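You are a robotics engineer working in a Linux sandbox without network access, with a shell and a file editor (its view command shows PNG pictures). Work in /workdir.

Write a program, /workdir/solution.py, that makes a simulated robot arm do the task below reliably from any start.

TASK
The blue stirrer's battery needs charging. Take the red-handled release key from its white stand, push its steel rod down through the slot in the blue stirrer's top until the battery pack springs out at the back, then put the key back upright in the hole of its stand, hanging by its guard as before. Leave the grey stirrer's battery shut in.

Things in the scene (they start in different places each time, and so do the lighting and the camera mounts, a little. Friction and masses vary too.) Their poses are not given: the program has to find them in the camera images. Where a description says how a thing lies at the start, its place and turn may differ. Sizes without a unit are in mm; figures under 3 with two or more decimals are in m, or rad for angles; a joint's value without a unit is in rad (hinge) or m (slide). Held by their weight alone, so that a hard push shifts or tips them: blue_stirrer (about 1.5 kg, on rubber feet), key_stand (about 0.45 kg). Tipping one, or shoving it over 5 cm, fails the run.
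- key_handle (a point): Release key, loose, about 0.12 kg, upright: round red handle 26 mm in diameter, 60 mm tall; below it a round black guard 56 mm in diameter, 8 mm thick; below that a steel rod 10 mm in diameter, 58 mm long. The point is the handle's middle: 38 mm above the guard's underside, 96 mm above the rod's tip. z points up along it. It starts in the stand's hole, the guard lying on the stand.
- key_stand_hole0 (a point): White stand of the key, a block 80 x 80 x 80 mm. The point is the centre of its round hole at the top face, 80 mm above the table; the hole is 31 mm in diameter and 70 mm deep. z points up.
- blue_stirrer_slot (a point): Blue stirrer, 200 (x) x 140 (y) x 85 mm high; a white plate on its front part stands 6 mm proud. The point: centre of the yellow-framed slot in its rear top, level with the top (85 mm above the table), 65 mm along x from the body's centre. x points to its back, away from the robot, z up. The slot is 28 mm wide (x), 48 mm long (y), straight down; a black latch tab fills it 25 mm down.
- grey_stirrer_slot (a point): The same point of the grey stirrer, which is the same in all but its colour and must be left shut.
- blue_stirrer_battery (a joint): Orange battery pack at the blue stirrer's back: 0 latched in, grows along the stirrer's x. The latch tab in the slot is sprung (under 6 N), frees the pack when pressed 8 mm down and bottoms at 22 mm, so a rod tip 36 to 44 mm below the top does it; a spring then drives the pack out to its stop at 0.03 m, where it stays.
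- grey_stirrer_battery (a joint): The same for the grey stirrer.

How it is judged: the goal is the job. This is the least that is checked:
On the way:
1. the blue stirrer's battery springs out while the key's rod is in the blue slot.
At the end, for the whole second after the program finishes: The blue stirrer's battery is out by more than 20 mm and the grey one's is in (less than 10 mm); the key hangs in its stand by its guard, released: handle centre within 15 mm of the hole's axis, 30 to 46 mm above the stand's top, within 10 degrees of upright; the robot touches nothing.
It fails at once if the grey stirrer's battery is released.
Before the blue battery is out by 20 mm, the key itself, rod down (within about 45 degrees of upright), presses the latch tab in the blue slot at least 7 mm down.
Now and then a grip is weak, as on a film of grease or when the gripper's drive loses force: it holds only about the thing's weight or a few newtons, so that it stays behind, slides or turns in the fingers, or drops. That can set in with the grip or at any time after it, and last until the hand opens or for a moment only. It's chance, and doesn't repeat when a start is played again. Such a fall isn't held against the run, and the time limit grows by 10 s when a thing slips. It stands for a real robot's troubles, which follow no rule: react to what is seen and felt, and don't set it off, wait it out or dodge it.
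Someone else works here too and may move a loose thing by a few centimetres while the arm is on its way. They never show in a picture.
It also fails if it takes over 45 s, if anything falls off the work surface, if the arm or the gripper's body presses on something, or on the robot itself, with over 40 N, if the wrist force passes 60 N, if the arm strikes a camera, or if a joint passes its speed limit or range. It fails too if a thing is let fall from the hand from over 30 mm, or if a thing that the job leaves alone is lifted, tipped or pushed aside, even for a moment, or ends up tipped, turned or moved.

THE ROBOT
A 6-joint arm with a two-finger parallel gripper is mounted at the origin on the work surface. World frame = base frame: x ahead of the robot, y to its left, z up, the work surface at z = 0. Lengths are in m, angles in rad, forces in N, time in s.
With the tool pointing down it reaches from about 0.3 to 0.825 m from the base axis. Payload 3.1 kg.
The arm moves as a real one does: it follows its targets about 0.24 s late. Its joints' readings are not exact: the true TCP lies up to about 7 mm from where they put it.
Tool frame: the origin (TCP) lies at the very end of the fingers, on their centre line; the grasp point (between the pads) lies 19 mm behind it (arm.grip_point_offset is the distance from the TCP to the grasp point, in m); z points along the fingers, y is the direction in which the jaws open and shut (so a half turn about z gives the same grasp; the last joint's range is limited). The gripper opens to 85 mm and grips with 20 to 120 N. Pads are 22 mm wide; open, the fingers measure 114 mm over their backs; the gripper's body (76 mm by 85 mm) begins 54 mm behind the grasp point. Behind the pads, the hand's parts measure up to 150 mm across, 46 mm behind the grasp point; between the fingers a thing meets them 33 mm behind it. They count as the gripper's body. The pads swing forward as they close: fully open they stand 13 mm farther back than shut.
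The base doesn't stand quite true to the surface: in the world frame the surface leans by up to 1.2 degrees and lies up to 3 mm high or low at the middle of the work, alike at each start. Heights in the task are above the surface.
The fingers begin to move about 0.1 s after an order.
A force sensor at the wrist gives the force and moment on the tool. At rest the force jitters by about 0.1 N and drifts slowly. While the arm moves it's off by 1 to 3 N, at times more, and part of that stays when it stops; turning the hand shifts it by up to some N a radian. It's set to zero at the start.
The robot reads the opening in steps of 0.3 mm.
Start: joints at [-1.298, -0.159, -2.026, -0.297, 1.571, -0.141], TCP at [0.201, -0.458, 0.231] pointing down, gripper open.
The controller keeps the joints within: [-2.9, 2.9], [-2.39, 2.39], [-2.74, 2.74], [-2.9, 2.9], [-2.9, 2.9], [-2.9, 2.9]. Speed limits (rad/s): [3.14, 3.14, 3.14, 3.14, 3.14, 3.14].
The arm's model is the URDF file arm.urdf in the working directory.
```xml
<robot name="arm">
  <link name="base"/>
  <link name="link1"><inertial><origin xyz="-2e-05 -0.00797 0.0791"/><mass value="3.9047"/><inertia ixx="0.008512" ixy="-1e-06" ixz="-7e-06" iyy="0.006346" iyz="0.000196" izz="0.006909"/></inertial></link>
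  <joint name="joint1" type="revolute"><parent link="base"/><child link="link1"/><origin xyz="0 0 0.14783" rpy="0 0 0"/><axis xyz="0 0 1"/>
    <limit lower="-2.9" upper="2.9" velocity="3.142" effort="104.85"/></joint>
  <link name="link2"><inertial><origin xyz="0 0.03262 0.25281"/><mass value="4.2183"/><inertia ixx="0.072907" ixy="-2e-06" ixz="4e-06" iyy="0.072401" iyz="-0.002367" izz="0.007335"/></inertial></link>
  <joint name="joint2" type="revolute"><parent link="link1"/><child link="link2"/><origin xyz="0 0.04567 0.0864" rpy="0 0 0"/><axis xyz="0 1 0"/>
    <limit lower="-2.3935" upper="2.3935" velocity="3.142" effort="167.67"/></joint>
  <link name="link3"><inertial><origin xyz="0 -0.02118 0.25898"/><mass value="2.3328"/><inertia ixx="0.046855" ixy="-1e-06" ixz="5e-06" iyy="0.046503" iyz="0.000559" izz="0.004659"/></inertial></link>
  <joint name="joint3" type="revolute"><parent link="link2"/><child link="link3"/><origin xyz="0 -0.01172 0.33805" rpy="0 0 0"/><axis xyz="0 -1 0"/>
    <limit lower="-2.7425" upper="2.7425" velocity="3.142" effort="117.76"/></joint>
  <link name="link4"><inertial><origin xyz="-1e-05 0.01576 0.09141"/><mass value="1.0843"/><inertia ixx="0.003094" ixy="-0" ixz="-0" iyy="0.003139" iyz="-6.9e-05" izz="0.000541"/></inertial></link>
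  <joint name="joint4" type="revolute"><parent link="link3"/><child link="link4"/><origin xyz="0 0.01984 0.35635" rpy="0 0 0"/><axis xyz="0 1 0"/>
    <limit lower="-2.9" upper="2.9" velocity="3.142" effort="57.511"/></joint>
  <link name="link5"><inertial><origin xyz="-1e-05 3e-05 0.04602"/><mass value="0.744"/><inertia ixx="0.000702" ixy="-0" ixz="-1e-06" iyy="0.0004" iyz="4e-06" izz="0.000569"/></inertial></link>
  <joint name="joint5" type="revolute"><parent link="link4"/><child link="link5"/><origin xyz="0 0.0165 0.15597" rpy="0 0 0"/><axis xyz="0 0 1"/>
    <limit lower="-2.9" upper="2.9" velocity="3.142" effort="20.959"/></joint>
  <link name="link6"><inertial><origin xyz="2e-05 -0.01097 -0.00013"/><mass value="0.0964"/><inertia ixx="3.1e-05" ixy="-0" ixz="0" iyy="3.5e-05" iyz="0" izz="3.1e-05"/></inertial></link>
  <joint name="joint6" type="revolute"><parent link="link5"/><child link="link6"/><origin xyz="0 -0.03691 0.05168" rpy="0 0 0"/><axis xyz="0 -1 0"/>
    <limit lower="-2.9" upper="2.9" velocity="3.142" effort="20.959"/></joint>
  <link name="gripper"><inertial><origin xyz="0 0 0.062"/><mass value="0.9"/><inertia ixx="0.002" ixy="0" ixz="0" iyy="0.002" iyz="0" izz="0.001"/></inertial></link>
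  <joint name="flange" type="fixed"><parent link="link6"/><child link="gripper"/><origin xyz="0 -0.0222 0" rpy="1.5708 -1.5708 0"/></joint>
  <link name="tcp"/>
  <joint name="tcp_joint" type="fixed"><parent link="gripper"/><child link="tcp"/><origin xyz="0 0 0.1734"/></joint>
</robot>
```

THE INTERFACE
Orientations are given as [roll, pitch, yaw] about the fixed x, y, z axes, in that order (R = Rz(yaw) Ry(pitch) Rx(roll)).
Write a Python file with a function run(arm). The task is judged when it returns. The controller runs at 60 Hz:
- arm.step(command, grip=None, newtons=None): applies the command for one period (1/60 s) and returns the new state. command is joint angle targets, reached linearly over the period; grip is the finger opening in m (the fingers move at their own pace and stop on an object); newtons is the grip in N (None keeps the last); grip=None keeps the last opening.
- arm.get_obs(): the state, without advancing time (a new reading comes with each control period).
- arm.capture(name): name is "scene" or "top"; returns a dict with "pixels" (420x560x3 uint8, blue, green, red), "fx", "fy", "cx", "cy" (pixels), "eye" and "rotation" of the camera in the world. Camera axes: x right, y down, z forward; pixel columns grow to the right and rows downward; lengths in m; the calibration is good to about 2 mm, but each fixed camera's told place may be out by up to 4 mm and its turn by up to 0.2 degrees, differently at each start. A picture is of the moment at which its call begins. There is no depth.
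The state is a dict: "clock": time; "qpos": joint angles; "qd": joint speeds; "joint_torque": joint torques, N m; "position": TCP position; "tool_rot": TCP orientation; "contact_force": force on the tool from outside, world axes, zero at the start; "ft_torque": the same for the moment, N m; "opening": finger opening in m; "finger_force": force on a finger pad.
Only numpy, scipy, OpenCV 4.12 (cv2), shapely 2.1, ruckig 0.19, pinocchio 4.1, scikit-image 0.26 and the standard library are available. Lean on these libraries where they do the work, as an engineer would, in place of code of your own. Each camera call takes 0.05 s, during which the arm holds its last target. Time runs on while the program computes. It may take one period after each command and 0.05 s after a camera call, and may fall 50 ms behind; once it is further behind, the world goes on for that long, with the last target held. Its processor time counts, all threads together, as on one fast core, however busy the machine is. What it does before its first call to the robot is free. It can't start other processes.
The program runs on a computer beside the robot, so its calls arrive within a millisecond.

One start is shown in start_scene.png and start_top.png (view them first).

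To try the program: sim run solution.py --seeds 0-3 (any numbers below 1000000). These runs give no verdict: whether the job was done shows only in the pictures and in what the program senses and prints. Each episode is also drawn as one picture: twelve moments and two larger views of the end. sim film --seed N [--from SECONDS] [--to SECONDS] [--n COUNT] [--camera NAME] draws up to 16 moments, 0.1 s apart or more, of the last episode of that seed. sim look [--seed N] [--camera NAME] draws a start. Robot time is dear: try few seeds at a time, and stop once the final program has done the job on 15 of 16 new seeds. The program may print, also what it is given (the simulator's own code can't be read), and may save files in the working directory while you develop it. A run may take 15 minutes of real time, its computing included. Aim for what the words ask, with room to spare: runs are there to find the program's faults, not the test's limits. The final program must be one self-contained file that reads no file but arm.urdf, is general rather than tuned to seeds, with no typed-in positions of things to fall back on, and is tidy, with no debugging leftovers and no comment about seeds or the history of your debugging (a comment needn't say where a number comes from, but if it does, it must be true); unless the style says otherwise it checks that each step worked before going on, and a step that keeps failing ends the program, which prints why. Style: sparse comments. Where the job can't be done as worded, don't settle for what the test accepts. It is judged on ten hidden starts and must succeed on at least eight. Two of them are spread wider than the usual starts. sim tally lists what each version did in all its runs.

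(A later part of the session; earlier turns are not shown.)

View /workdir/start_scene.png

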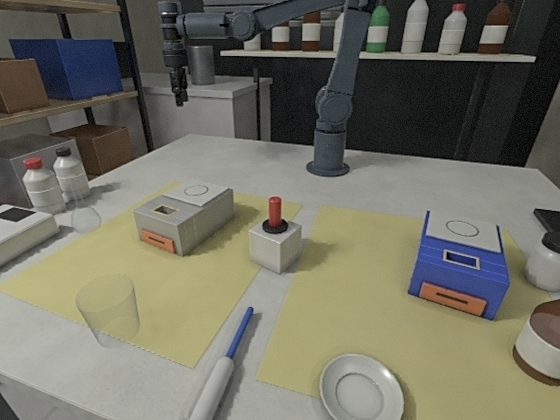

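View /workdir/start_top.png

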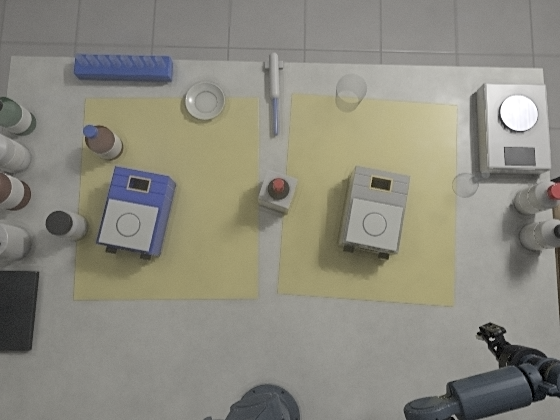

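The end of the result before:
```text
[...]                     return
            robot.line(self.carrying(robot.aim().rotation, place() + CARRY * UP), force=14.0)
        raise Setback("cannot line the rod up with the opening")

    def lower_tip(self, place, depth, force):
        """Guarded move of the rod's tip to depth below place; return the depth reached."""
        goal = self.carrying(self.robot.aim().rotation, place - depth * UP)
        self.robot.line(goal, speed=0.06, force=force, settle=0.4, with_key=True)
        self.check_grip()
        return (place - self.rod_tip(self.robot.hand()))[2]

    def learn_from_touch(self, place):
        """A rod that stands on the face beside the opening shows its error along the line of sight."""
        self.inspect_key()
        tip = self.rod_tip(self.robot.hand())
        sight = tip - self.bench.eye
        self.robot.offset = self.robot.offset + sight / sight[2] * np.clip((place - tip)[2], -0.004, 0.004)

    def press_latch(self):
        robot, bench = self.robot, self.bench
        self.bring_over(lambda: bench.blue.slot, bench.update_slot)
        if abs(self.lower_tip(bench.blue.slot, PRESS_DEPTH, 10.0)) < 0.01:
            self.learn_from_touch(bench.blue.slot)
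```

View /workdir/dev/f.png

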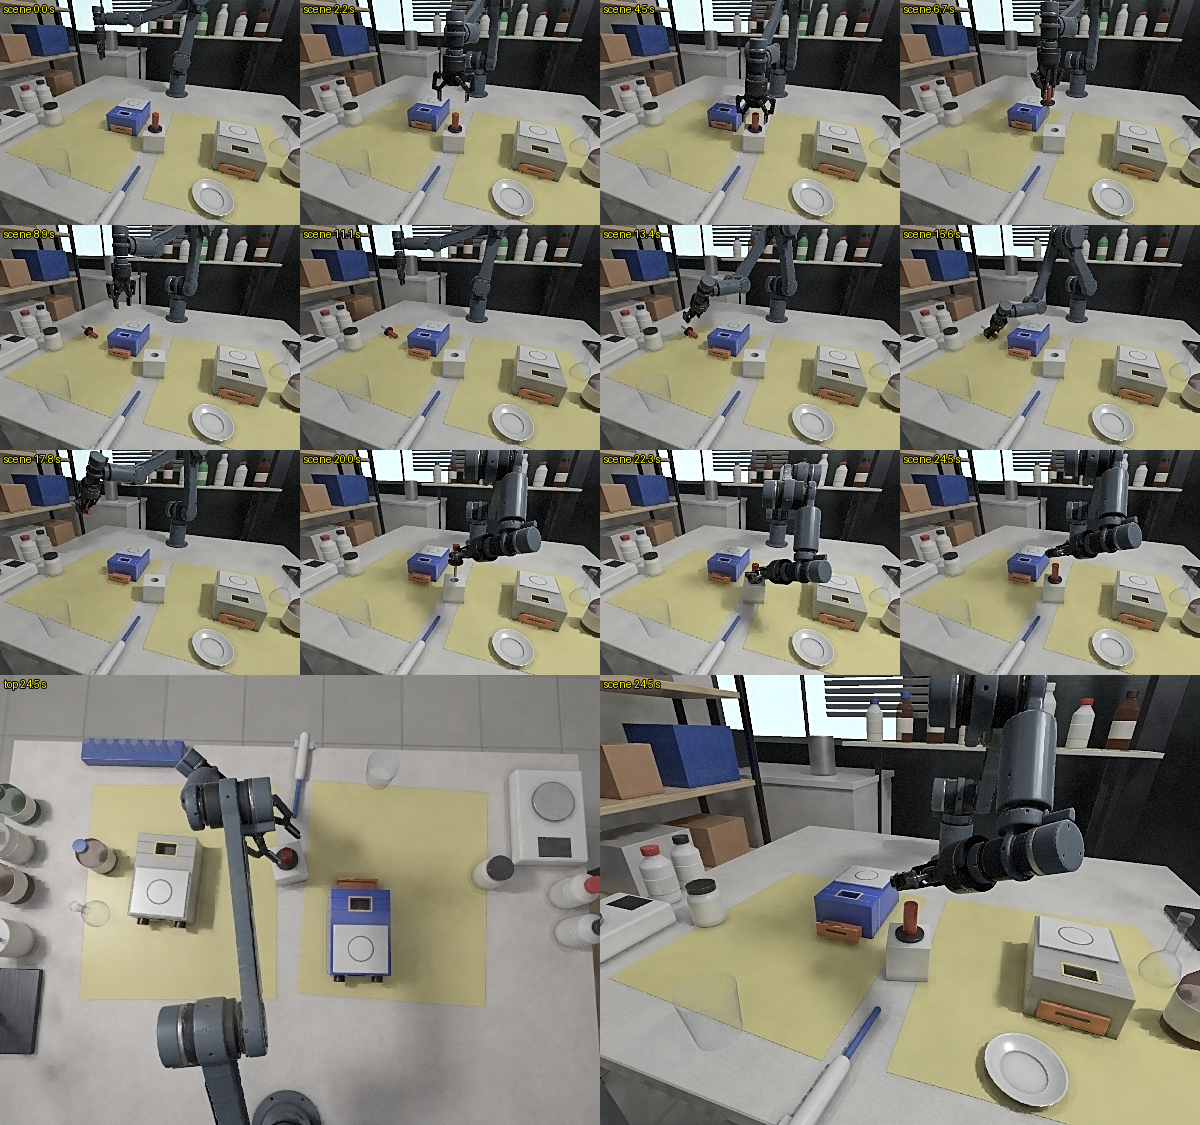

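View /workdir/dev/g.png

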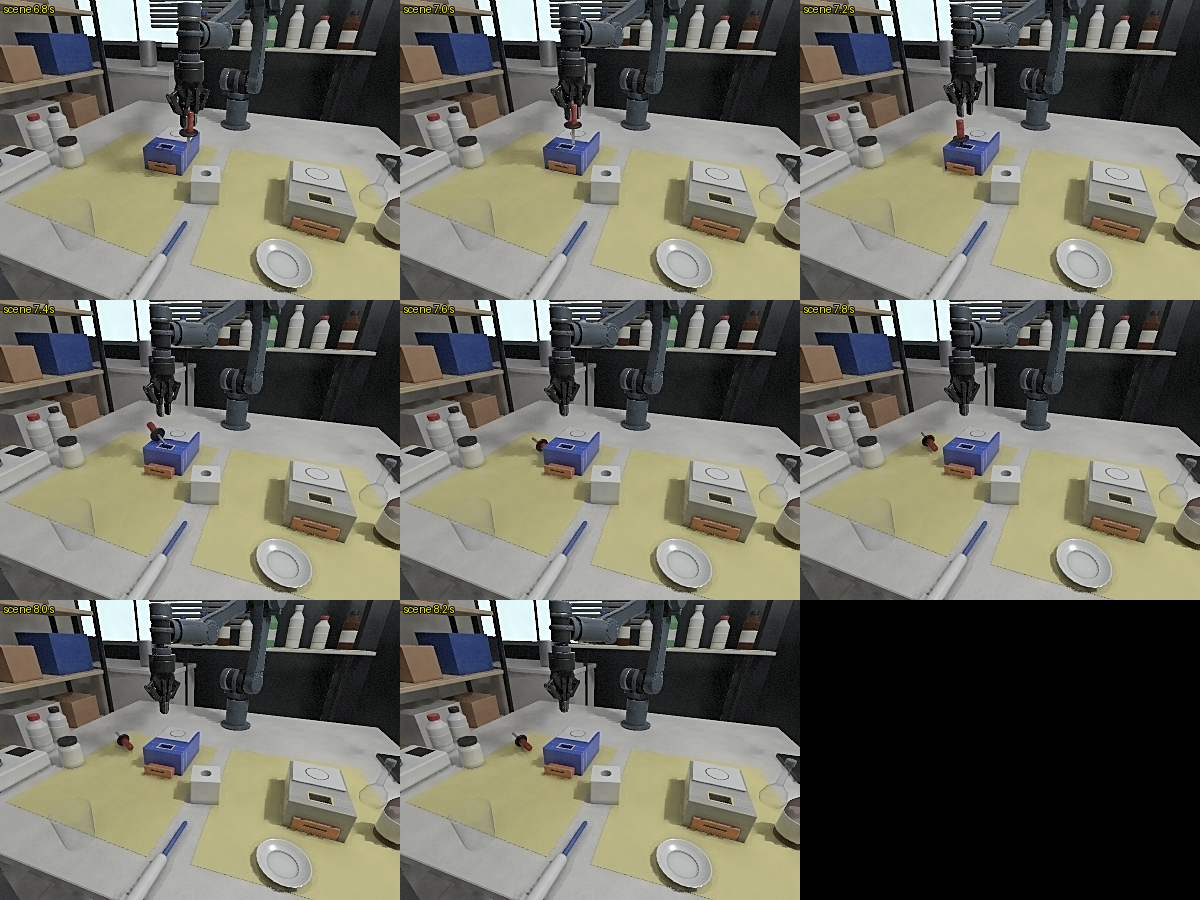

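```bash
cd /workdir; PYTHONPATH=dev python - <<'E'
from ed import rep
s=open('solution.py').read()
def between(a,b): return s[s.index(a):s.index(b)]
rep("""    def tick(self, **grip):
""","""    def tick(self, target=None, **grip):
        if target is not None:
            self.target = target
""",
"""for n, self.target in enumerate(targets + targets[-1:] * round(settle / DT)):
            self.tick()""","""for n, target in enumerate(targets + targets[-1:] * round(settle / DT)):
            self.tick(target)""",
"""for self.target in np.linspace(self.target, here, steps + 1)[1:]:
            self.tick()""","""for target in np.linspace(self.target, here, steps + 1)[1:]:
            self.tick(target)""",
'''        """Hold the rod's tip over place(), looking again until the two agree."""''','''        """Line the rod's tip up over place(); if that stays unseen, over where it was last seen."""''',
"""        for _ in range(TRIES):
            view, _ = self.inspect_key()
            if not update(view):""","""        for attempt in range(TRIES):
            view, _ = self.inspect_key()
            if not update(view) and attempt == 0:""",
"found.append(((score + other) / 2, (above, aside), yaw))","found.append(((2 * score + other) / 3, (above, aside if other > SLOT_SEEN else above), yaw))",
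between("    def blue_battery_out","    def key_in_stand"),'''    def blue_battery_out(self):
        scene = self.look("scene")
        located = self.update_slot(scene)
        if located and self.blue.battery_out(scene):
            return True
        top = self.look("top")
        return (located or self.update_slot(top)) and self.blue.battery_out(top)

''',
between("    def find_fallen_key","# ---------------------------------------------------------------- motion"),'''    def find_fallen_key(self):
        """Pose of the key however it lies, or None."""
        views = self.look("top"), self.look("scene")
        self.update_slot(views[0])
        found = [(0.5, None)]
        for view in views:
            for pixel in blobs(view.red > 0.5, 25):
                foot = view.at_height(pixel, 0.0)
                if np.linalg.norm(foot - (self.hole + self.blue.slot) / 2) < 0.5:
                    found.append(self._fit_resting_key(views, foot, view.at_height(pixel, 1.0) - foot))
        return max(found, key=lambda f: f[0])[1]

    def _fit_resting_key(self, views, foot, ray):
        """(score, pose) of a key whose handle lies near the line foot + height * ray."""
        def pose(x):
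            tilt, heading = x[..., 3], x[..., 4]
            axes = np.stack([np.sin(tilt) * np.cos(heading), np.sin(tilt) * np.sin(heading),
                             np.cos(tilt)], axis=-1)
            return foot + x[..., :2] @ np.eye(2, 3) + x[..., 2:3] * ray - HANDLE_MIDDLE * axes, axes

        def score(x):
            origins, axes = pose(x)
            downward = unit(axes * axes[:, 2:] - UP + 1e-6)
            rim_gap = abs(self.clearance(origins + 0.004 * axes + 0.028 * downward))
            return sum(key_score(view, origins, axes) for view in views) - 10 * np.clip(rim_gap, 0.004, 0.025)

        x, best = maximise(score, [-0.012, -0.012, 0.005, 0, -4], [0.012, 0.012, 0.17, 2.4, 4], 6000)
        return best, pose(x)


''')
E
sim run dev/cap.py --seeds 100-123 | grep -c pkl; cat > dev/t4.py <<'E'
import sys,glob,pickle,os,time;sys.path.insert(0,'.')
import solution as S,numpy as np
np.set_printoptions(precision=1,suppress=True,linewidth=200)
class A:
    def __init__(s,d):s.d=d
    def capture(s,n):return s.d[n][0]
for f in sorted(glob.glob('dev/cap_*.pkl'),key=os.path.getmtime)[16:]:
    b=S.Bench(A(pickle.load(open(f,'rb'))));v=b.look('scene');t=b.look('top');k=S.find_upright_key(v,b.hole+[.03,-.02,0],.06);s=S.track_slot(v,b.blue.slot+[-.03,.03,0],b.blue.yaw+.1,70,S.BLUE)
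    u=t.project(b.hole+[0,0,.05]).astype(int)
    print(b.hole*1e3,b.blue.slot*1e3,len(b.stirrers),b.top_shift[:2]*1e3,(k[0]-b.hole)[:2]*1e3,(s[0]-b.blue.slot)[:2]*1e3,'%.2f %.2f'%(k[1],s[2]),(t.red[u[1]-15:u[1]+15,u[0]-15:u[0]+15]>.5).sum(),b.blue_battery_out(),(b.find_fallen_key()[0]-b.hole)*1e3)
E
OMP_NUM_THREADS=1 python dev/t4.py
```

```text
24
[517.3 -53.4  78.8] [ 480.8 -286.    85.9] 2 [2.2 1.7] [0.7 0.4] [ 0. -1.] 0.94 0.78 151 False [ 0.7  0.3 -0.3]
[542.9  18.1  76.9] [ 549.5 -364.4   84.5] 2 [ -1.3 -11.1] [-0.2  0.1] [0. 0.] 0.87 0.76 163 False [ 0.5  0.1 -1.2]
[571.2 -57.3  79.9] [647.4 190.9  84.8] 2 [-3.4 -4.2] [-0.   0.2] [1. 0.] 0.94 0.84 85 False [ 0.3 -0.2 -1.3]
[502.4   3.5  81. ] [680.4 119.9  84.5] 2 [1.  6.5] [-0.5  0.3] [0. 0.] 0.93 0.86 117 False [ 0.4 -0.2 -0.3]
[496.2  79.3  82.5] [ 616.3 -268.    88.8] 2 [1.9 1.4] [-0.   0.1] [0. 0.] 0.95 0.82 135 False [ 1.1  0.2 -0.2]
[540.4 -59.9  78.2] [583.9 288.   80.8] 2 [4.7 1. ] [0.5 0.4] [ 0. -0.] 0.94 0.84 146 False [ 0.4 -0.  -0.5]
[566.   86.5  83.4] [635.2 278.3  87.9] 2 [ 1.8 -5.5] [-0.5 -0.1] [0. 0.] 0.96 0.82 150 False [ 0.1  0.1 -0.4]
[531.6 -51.4  77.1] [611.8 216.   80.2] 2 [2.8 2.5] [0.3 0. ] [0. 0.] 0.88 0.86 144 False [ 1.   0.2 -0.3]
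[540.5 -83.3  81.6] [618.5 141.5  84.8] 2 [0.5 2.7] [-0.2  0.2] [0. 0.] 1.04 0.79 147 False [ 0.5 -0.  -0.1]
[668.3 -50.2  77.5] [ 492.4 -217.4   84.7] 2 [ 0.  10.9] [0.6 0.3] [0. 0.] 0.86 0.81 149 False [ 0.5 -0.2 -0.6]
[480.3   4.2  79.2] [542.9 297.5  84.1] 2 [0.5 6.8] [0.6 0.3] [0. 0.] 0.97 0.83 145 False [-0.3 -0.1 -0.7]
[448.2 100.4  70.6] [ 591.3 -238.2   77.6] 2 [2.6 3.8] [ 1.  -0.1] [0. 1.] 1.07 0.82 164 False [-0.1 -0.1 -0.9]
[608.1 -82.3  79.8] [573.8 286.9  82.6] 2 [ 1.8 -4.7] [0.  0.1] [ 0. -0.] 0.94 0.73 151 False [ 0.1  0.1 -1.1]
[507.   70.1  80.4] [465.  264.5  85. ] 2 [-4.3  0.4] [-0.3  0. ] [ 0. -0.] 0.90 0.79 156 False [0.1 0.1 0.1]
[473.  -80.2  80.5] [ 451.7 -346.1   88. ] 2 [ 5.8 -4.8] [0.6 0. ] [ 0. -1.] 0.95 0.62 132 False [ 0.1  0.1 -0.6]
[ 429.2 -112.4   81. ] [ 600.9 -250.2   85.9] 2 [1.4 5.2] [-0.6 -0.2] [0. 0.] 1.06 0.70 125 False [-0.2  0.1 -0.2]
[434.9 -23.7  78.4] [668.7 266.2  80.9] 2 [1.1 0.1] [-0.  -0.2] [0. 0.] 0.97 0.89 122 False [-0.1 -0.2 -0.4]
[589.4  99.5  79.9] [556.9 254.3  84.6] 2 [ 1.7 -5.5] [0.3 0.1] [0. 0.] 0.71 0.77 148 False [ 0.   0.3 -1. ]
[566.5 -59.1  75.9] [ 554.9 -368.5   82.4] 2 [-3.2 -3.1] [0.9 0.5] [-1.  0.] 0.86 0.77 150 False [-0.1 -0.1 -0.8]
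[521.1 -24.8  80.9] [610.8 337.   83.9] 2 [ 0.1 -7.5] [0.1 0.1] [ 0. -0.] 0.96 0.86 173 False [-0.2 -0.1 -0.7]
[616.2  57.4  77.1] [549.4 202.7  81.4] 2 [1.1 3. ] [0.3 0.3] [0. 0.] 0.91 0.84 169 False [ 0.2  0.2 -0.7]
[500.8 -64.   77.2] [678.3 130.3  81. ] 2 [0.8 7.9] [ 0.2 -0.1] [0. 0.] 1.04 0.75 117 False [ 0.4 -0.2 -0.4]
[ 541.6 -107.2   75. ] [536.6 276.9  78.8] 2 [1. 2.] [0.2 0.1] [ 0. -0.] 1.06 0.81 113 False [ 0.2 -0.  -0.5]
[490.9  66.9  80.3] [ 526.3 -341.4   88.4] 2 [-3.3 -1.5] [ 0.1 -0.1] [ 0. -0.] 1.08 0.70 155 False [ 0.4  0.4 -0.4]
```

```bash
cd /workdir; sim run solution.py --seeds 2000-2007 | tee dev/fin1.txt | grep -v drawn | sed 's/(forces smoothed.*limit)//'
```

```text
seed 2000: ran (16.42 s, 0.28 s of it while the program computed)
  peaks : {'wrist_N': 8.34, 'joint_speed': 0.42}; upsets: ['blue_stirrer was moved 18 mm at 1.3 s']
  printed:
    done: the blue battery is out and the key hangs in its stand
seed 2001: ran (17.71 s, 0.29 s of it while the program computed)
  peaks : {'wrist_N': 5.57, 'joint_speed': 0.39}
  printed:
    done: the blue battery is out and the key hangs in its stand
seed 2002: ran (16.57 s, 0.49 s of it while the program computed)
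  peaks : {'wrist_N': 7.73, 'joint_speed': 0.41}
  printed:
    done: the blue battery is out and the key hangs in its stand
seed 2003: ran (16.4 s, 0.37 s of it while the program computed)
  peaks : {'wrist_N': 6.29, 'joint_speed': 0.39}
  printed:
    done: the blue battery is out and the key hangs in its stand
seed 2004: ran (22.65 s, 0.27 s of it while the program computed)
  peaks : {'wrist_N': 7.42, 'joint_speed': 0.43}; upsets: ['blue_stirrer was moved 35 mm at 1.2 s']
  printed:
    7.0 s: the key slipped out of the hand
    done: the blue battery is out and the key hangs in its stand
seed 2005: ran (19.71 s, 0.29 s of it while the program computed)
  peaks : {'wrist_N': 17.83, 'joint_speed': 0.45}; upsets: ['blue_stirrer was moved 27 mm at 8.1 s']
  printed:
    9.7 s: the battery stayed in
    done: the blue battery is out and the key hangs in its stand
seed 2006: ran (16.78 s, 0.33 s of it while the program computed)
  peaks : {'wrist_N': 7.07, 'joint_speed': 0.44}; upsets: ['blue_stirrer was moved 24 mm at 3.9 s']
  printed:
    done: the blue battery is out and the key hangs in its stand
seed 2007: ran (16.61 s, 0.39 s of it while the program computed)
  peaks : {'wrist_N': 8.14, 'joint_speed': 0.41}; upsets: ['blue_stirrer was moved 34 mm at 1.4 s']
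  printed:
    done: the blue battery is out and the key hangs in its stand
8 run
```

```bash
cd /workdir; sim run solution.py --seeds 2008-2015 | tee dev/fin2.txt | grep -v drawn | sed 's/(forces smoothed.*limit)//'; python - <<'E'
import cv2,numpy as np
F=[l.split()[-1] for n in '12' for l in open(f'dev/fin{n}.txt') if 'drawn' in l]
I=[cv2.imread(f)[790:1030] for f in F];I=[np.hstack([i[:,70:500],i[:,660:]]) for i in I]
cv2.imwrite('dev/z.png',np.vstack([np.hstack(I[i:i+2]) for i in range(0,len(I),2)]))
E
sim tally | tail -8
```

View /workdir/dev/z.png

```text
seed 2008: ran (16.42 s, 0.37 s of it while the program computed)
  peaks : {'wrist_N': 7.35, 'joint_speed': 0.4}
  printed:
    done: the blue battery is out and the key hangs in its stand
seed 2009: ran (17.58 s, 0.38 s of it while the program computed)
  peaks : {'wrist_N': 7.62, 'joint_speed': 0.39}; upsets: ['blue_stirrer was moved 31 mm at 6.7 s']
  printed:
    done: the blue battery is out and the key hangs in its stand
seed 2010: ran (16.43 s, 0.28 s of it while the program computed)
  peaks : {'wrist_N': 7.19, 'joint_speed': 0.39}
  printed:
    done: the blue battery is out and the key hangs in its stand
seed 2011: ran (19.88 s, 0.35 s of it while the program computed)
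  peaks : {'wrist_N': 17.42, 'joint_speed': 0.44}; upsets: ['blue_stirrer was moved 30 mm at 8.1 s']
  printed:
    9.7 s: the battery stayed in
    done: the blue battery is out and the key hangs in its stand
seed 2012: ran (16.74 s, 0.29 s of it while the program computed)
  peaks : {'wrist_N': 6.82, 'joint_speed': 0.43}
  printed:
    done: the blue battery is out and the key hangs in its stand
seed 2013: ran (17.89 s, 0.33 s of it while the program computed)
  peaks : {'wrist_N': 5.88, 'joint_speed': 0.38}; upsets: ['blue_stirrer was moved 24 mm at 7.0 s']
  printed:
    done: the blue battery is out and the key hangs in its stand
seed 2014: ran (18.08 s, 0.35 s of it while the program computed)
  peaks : {'wrist_N': 5.56, 'joint_speed': 0.38}; upsets: ['blue_stirrer was moved 28 mm at 6.9 s']
  printed:
    done: the blue battery is out and the key hangs in its stand
seed 2015: ran (16.72 s, 0.31 s of it while the program computed)
  peaks : {'wrist_N': 6.17, 'joint_speed': 0.4}; upsets: ['blue_stirrer was moved 31 mm at 1.4 s']
  printed:
    done: the blue battery is out and the key hangs in its stand
8 run
version 3, dev/trial.py: 4 runs, on seeds 0-3; peak wrist force 18 N, highest fall 25 mm, largest shift of a thing to be left alone 0 mm
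version 4, dev/trial.py: 4 runs, on seeds 0-3; peak wrist force 0 N, highest fall 0 mm, largest shift of a thing to be left alone 0 mm
version 5, dev/trial.py: 4 runs, on seeds 0-3; peak wrist force 4 N, highest fall 0 mm, largest shift of a thing to be left alone 0 mm
version 6, dev/trial.py: 5 runs, on seeds 1-5; peak wrist force 20 N, highest fall 0 mm, largest shift of a thing to be left alone 0 mm
version 7, dev/trial.py: 8 runs, on seeds 6-13; peak wrist force 18 N, highest fall 55 mm, largest shift of a thing to be left alone 0 mm
version 8, dev/trial.py: 8 runs, on seeds 6,14-20; peak wrist force 10 N, highest fall 71 mm, largest shift of a thing to be left alone 0 mm
version 9, dev/trial.py: 5 runs, on seeds 19,21-24; peak wrist force 15 N, highest fall 89 mm, largest shift of a thing to be left alone 16 mm
version 10, solution.py as it stands: 16 runs, on seeds 2000-2015; peak wrist force 18 N, highest fall 0 mm, largest shift of a thing to be left alone 0 mm
```

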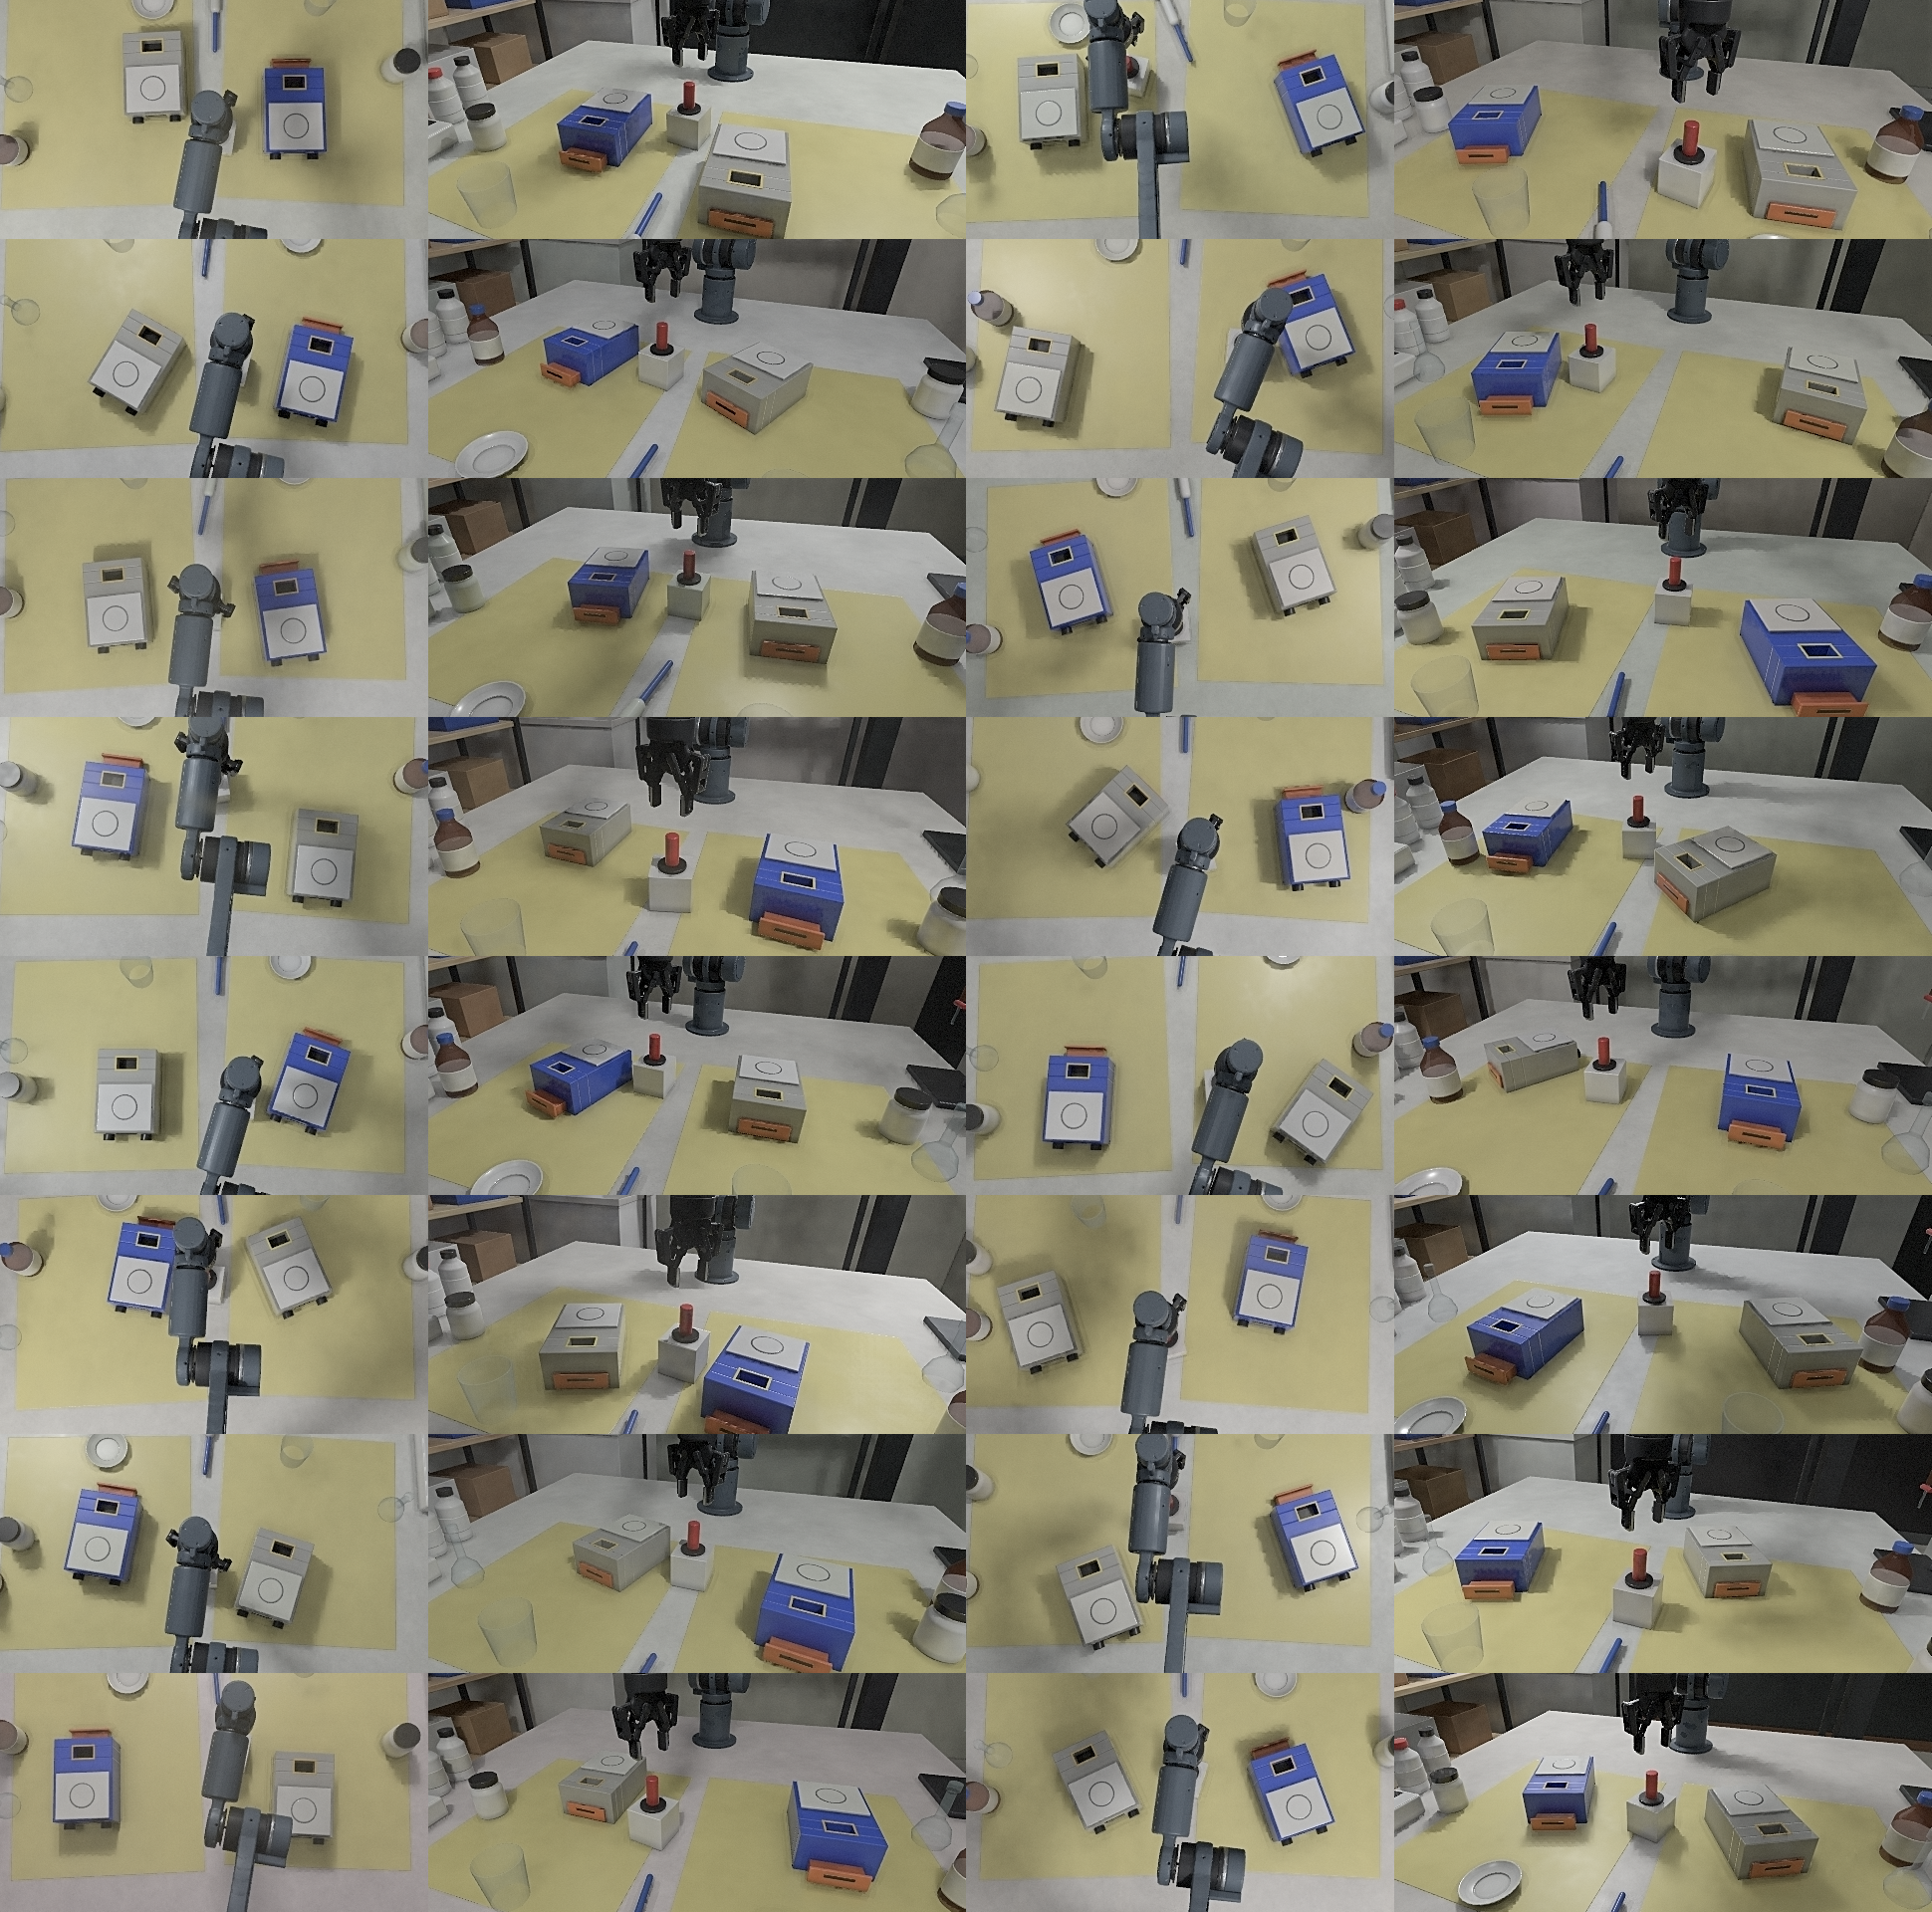

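```bash
cd /workdir; cat > dev/t5.py <<'E'
import sys,pickle;sys.path.insert(0,'.')
import solution as S,numpy as np
np.set_printoptions(precision=1,suppress=True,linewidth=200)
class A:
    def __init__(s,d):s.d=d
    def capture(s,n):return s.d[n]
for f in ['0.34788','0.34769','0.32157','0.33854','0.33878']:
    C,L=pickle.load(open(f'dev/log/{f}.pkl','rb'));b=S.Bench(A({c[0]:c[1] for c in C[:2]}));g=b.stirrers[1]
    print(f,b.hole*1e3,b.blue.slot*1e3,g.slot*1e3,g.yaw,[(round(o['clock']),round(1e3*np.linalg.norm(S.track_slot(S.View(c),g.slot,g.yaw,30,S.GREY)[0]-g.slot))) for n,c,o,m in C if n=='scene'])
C,L=pickle.load(open('dev/log/0.34788.pkl','rb'))
for q,o in L[::3]:
    if np.linalg.norm(o['contact_force'])>5:print(round(o['clock'],2),o['position']*1e3,o['contact_force'],o['opening'])
E
python dev/t5.py; cp $(sim film --seed 19 --from 13 --to 35.5 --n 16 --camera top | awk '{print $NF}') dev/g.png
```

View /workdir/dev/g.png

```text
0.34788 [563.2 -81.5  81.2] [ 485.9 -341.4   87.7] [509.  326.5  85.1] 0.1396263401595464 [(0, 0), (2, 0), (4, 0), (5, 0), (6, 0), (6, 0), (9, 0), (11, 0), (22, 0), (32, 1), (34, 1), (35, 1), (35, 1), (38, 0), (40, 0), (41, 0), (42, 0), (42, 0), (44, 0), (46, 0), (46, 0), (48, 1), (50, 0), (52, 1)]
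0.34769 [577.    3.   81.6] [510.2 259.   86.4] [ 484.8 -336.7   87.4] -0.6457718232379019 [(0, 0), (2, 0), (4, 0), (5, 0), (6, 0), (6, 0), (9, 0), (11, 0), (20, 0), (21, 0), (24, 0), (25, 0), (25, 0), (28, 0), (30, 0), (31, 0), (32, 0), (32, 0), (33, 0), (36, 0), (36, 0), (38, 0), (40, 0), (41, 0)]
0.32157 [627.3  36.8  78.7] [ 530.6 -146.5   84.4] [613.1 254.3  82.6] 0.22689280275926282 [(0, 1), (3, 1), (4, 1), (5, 1), (6, 1), (6, 1), (6, 1), (9, 1), (10, 1), (12, 1), (13, 1), (14, 1), (14, 1), (16, 1), (18, 1), (18, 1), (20, 1), (22, 1), (23, 1)]
0.33854 [494.1  73.7  79.2] [539. 251.  84.] [ 601.5 -271.7   84.4] -0.3665191429188092 [(0, 0), (3, 0), (4, 0), (5, 0), (6, 0), (6, 0), (9, 0), (11, 0), (19, 0), (22, 0), (23, 0), (23, 0), (25, 0), (26, 0), (27, 0), (28, 0), (28, 0), (30, 0), (32, 0), (32, 0), (34, 0), (36, 0), (37, 0)]
0.33878 [615.1  17.4  76.5] [ 547.9 -143.3   82.9] [637.8 306.   79.2] -0.06981317007977318 [(0, 1), (3, 1), (4, 1), (5, 1), (6, 1), (6, 1), (9, 1), (11, 1), (19, 0), (22, 0), (23, 0), (23, 0)]
10.43 [ 244.6 -450.8  238.3] [-5.1 -2.5 -0.3] 0.06003
19.32 [418.9 -38.5  19.7] [-1.6  0.6  6.7] 0.02349
19.37 [419.6 -39.2  18.7] [-2.8  0.9 15.3] 0.02349
19.42 [419.8 -39.3  18.6] [-3.4  1.  14.8] 0.02349
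19.47 [419.9 -39.2  18.7] [-2.1  0.9 14.6] 0.02349
19.52 [419.9 -39.1  18.9] [-2.5  0.8 12.8] 0.02349
19.57 [420.  -38.9  19.2] [-2.   0.4 10. ] 0.02349
19.62 [419.9 -38.7  19.4] [-0.6  0.4  9.3] 0.02349
19.67 [419.9 -38.6  19.5] [-0.1 -0.   7.2] 0.02349
33.77 [556.7 -91.3 100.4] [-1.8  0.6  5.3] 0.02407
33.83 [556.9 -91.3 100.4] [-1.4  1.   6.1] 0.02407
33.88 [556.9 -91.4 100.4] [-1.4  0.9  5.7] 0.02407
33.92 [556.9 -91.4 100.4] [-1.2  0.7  5.6] 0.02407
33.98 [556.9 -91.4 100.4] [-1.4  0.9  5.7] 0.02407
34.02 [556.9 -91.4 100.4] [-1.3  0.9  5.1] 0.02407
34.12 [557.  -91.3 100.4] [-1.2  0.9  4.9] 0.02407
34.17 [557.  -91.4 100.4] [-1.4  1.   4.8] 0.02407
49.92 [563.  -79.5 100.9] [-0.9  0.2  5.2] 0.024650000000000002
49.98 [563.3 -79.6 100.9] [-1.6  0.5  7.3] 0.024650000000000002
50.02 [563.4 -79.6 100.9] [-1.4  0.7  6.2] 0.024650000000000002
50.08 [563.4 -79.6 100.9] [-1.7  0.6  6.2] 0.024650000000000002
50.12 [563.3 -79.6 100.9] [-1.6  0.7  6.1] 0.024650000000000002
50.17 [563.4 -79.6 100.9] [-1.5  0.7  6. ] 0.024650000000000002
50.27 [563.4 -79.6 100.9] [-1.6  0.5  6.5] 0.024650000000000002
50.33 [563.3 -79.5 100.8] [-1.7  0.5  6.3] 0.024650000000000002
```

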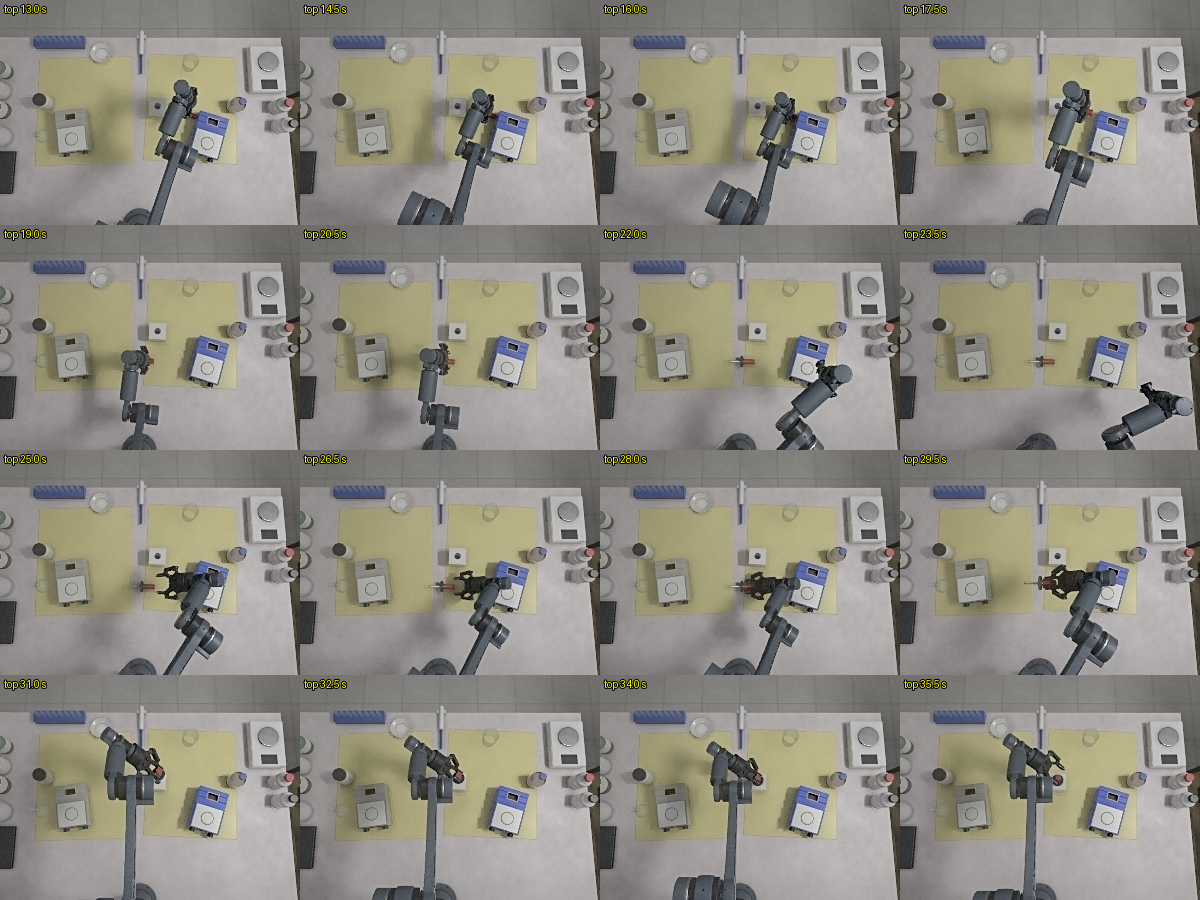

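```bash
cd /workdir; python - <<'E'
import pickle,cv2,numpy as np
R=[]
for f in ['0.34769','0.34788','0.33878']:
    C,L=pickle.load(open(f'dev/log/{f}.pkl','rb'));S=[(o['clock'],c['pixels']) for n,c,o,m in C if n=='scene']
    a=S[0][1];m=min(S,key=lambda s:abs(s[0]-11))[1];e=S[-1][1]
    R.append(np.hstack([m,cv2.convertScaleAbs(cv2.absdiff(a,m),alpha=4),cv2.convertScaleAbs(cv2.absdiff(m,e),alpha=4)]))
cv2.imwrite('dev/z.png',np.vstack(R))
E
grep -n "#\|print\|open(\"" solution.py; wc -l solution.py
```

View /workdir/dev/z.png

```text
27:PAD_CENTRE, LEAST_BITE = 0.019, 0.007  # reach of the fingertips past the point gripped
28:CARRY = 0.03  # height of the rod's tip above the slot and the hole
30:SKEW = np.radians(40)  # turn of the jaws at which the scene camera sees the key slide or tilt
31:GRASP_SLANTS = np.radians([0, 20, 40, 52, 64, 75, 84, 100, 120])  # of the fingers to the key
32:KEY_SEEN, GRIPPED_KEY_SEEN, SLOT_SEEN, HOLE_SEEN = 0.4, 0.28, 0.5, 0.6  # least scores of a sighting
66:# ---------------------------------------------------------------- vision
302:                      (s.point([-0.11, 0, -0.04]), s.yaw, (0.07, 0.062, 0.046)),  # plate and knobs
303:                      (s.point([0.05, 0, -0.063]), s.yaw, (0.02, 0.05, 0.02))]  # battery
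365:# ---------------------------------------------------------------- motion
522:# ---------------------------------------------------------------- the job
535:        self.held = None  # the key's pose in the tool frame
536:        self.key_astray = False  # lost or badly held, so it must go back to its stand first
553:                print(f"{self.robot.state['clock']:.1f} s: {setback}")
718:            # The jaws have centred the key, which shows the hand's offset in their direction.
921:        print("done: the blue battery is out and the key hangs in its stand")
923:        print(f"stopped: {failure}")
923 solution.py
```

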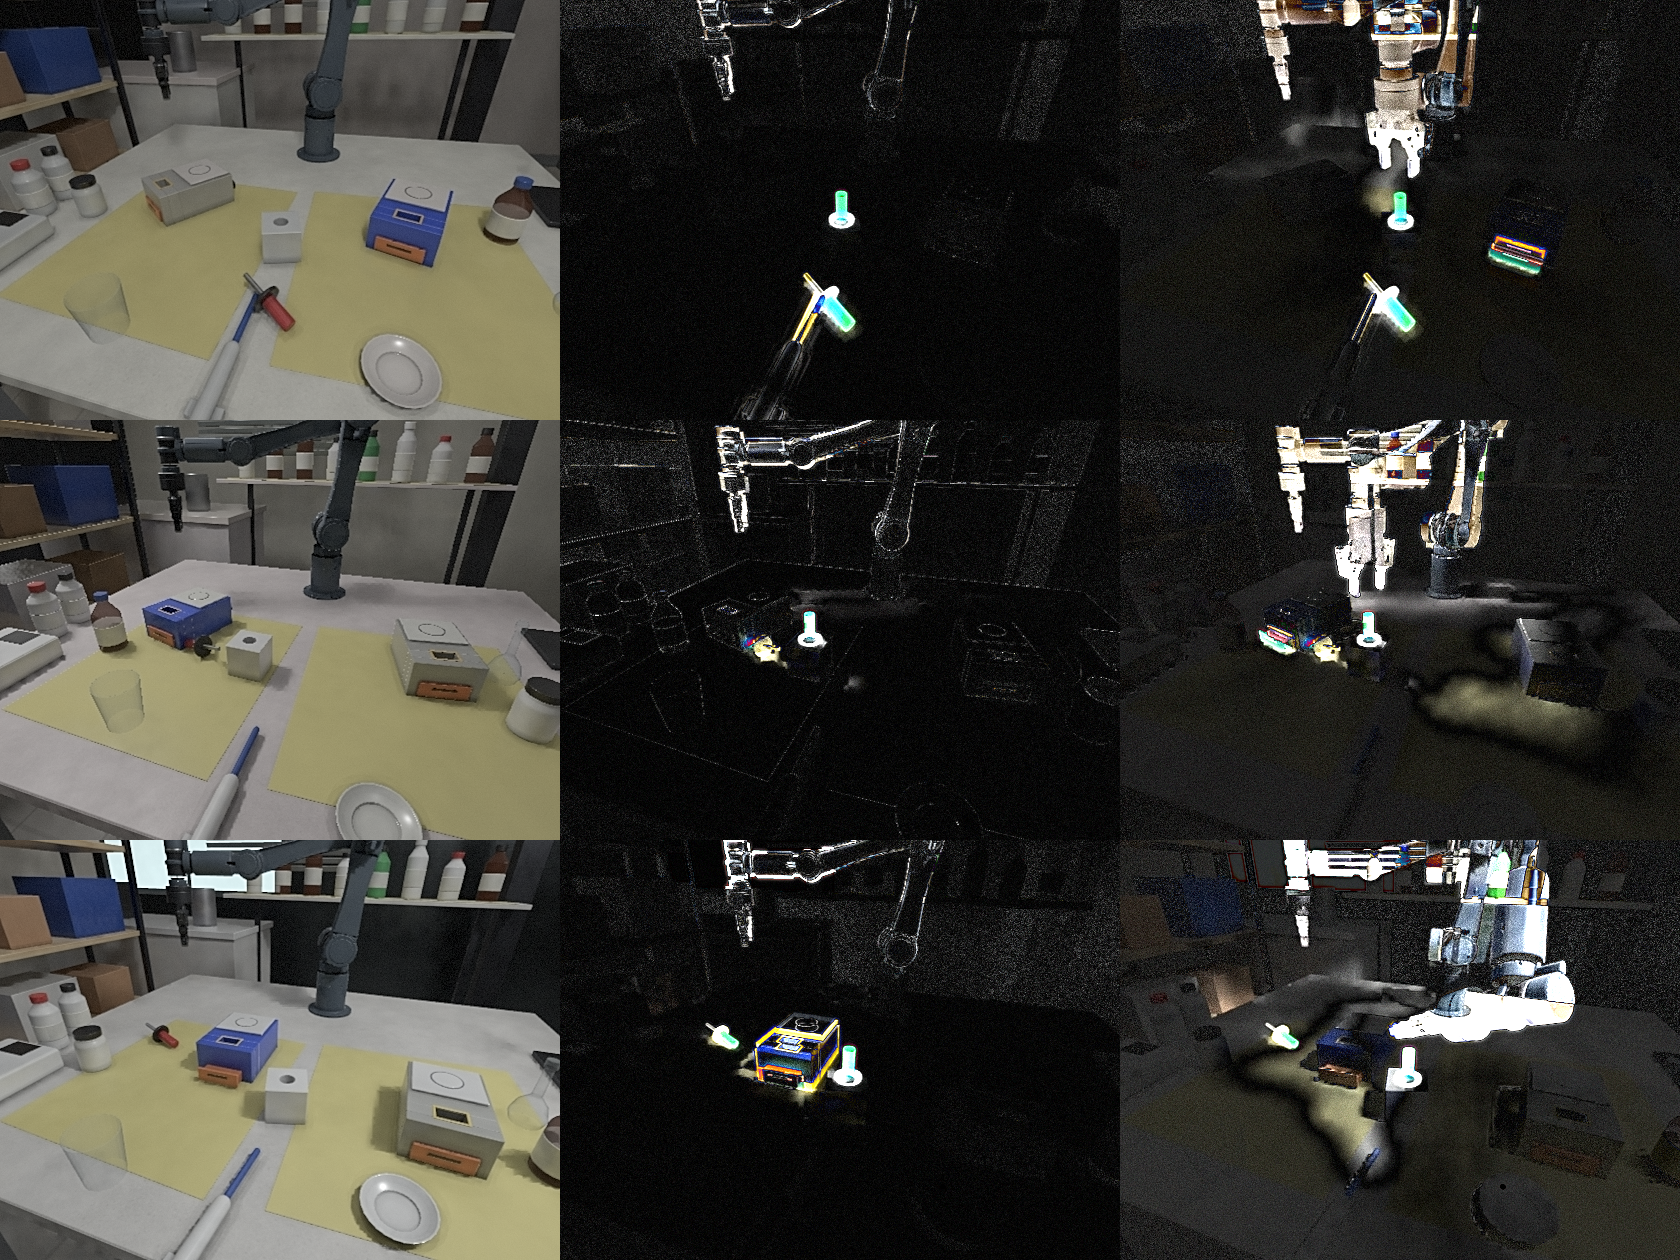

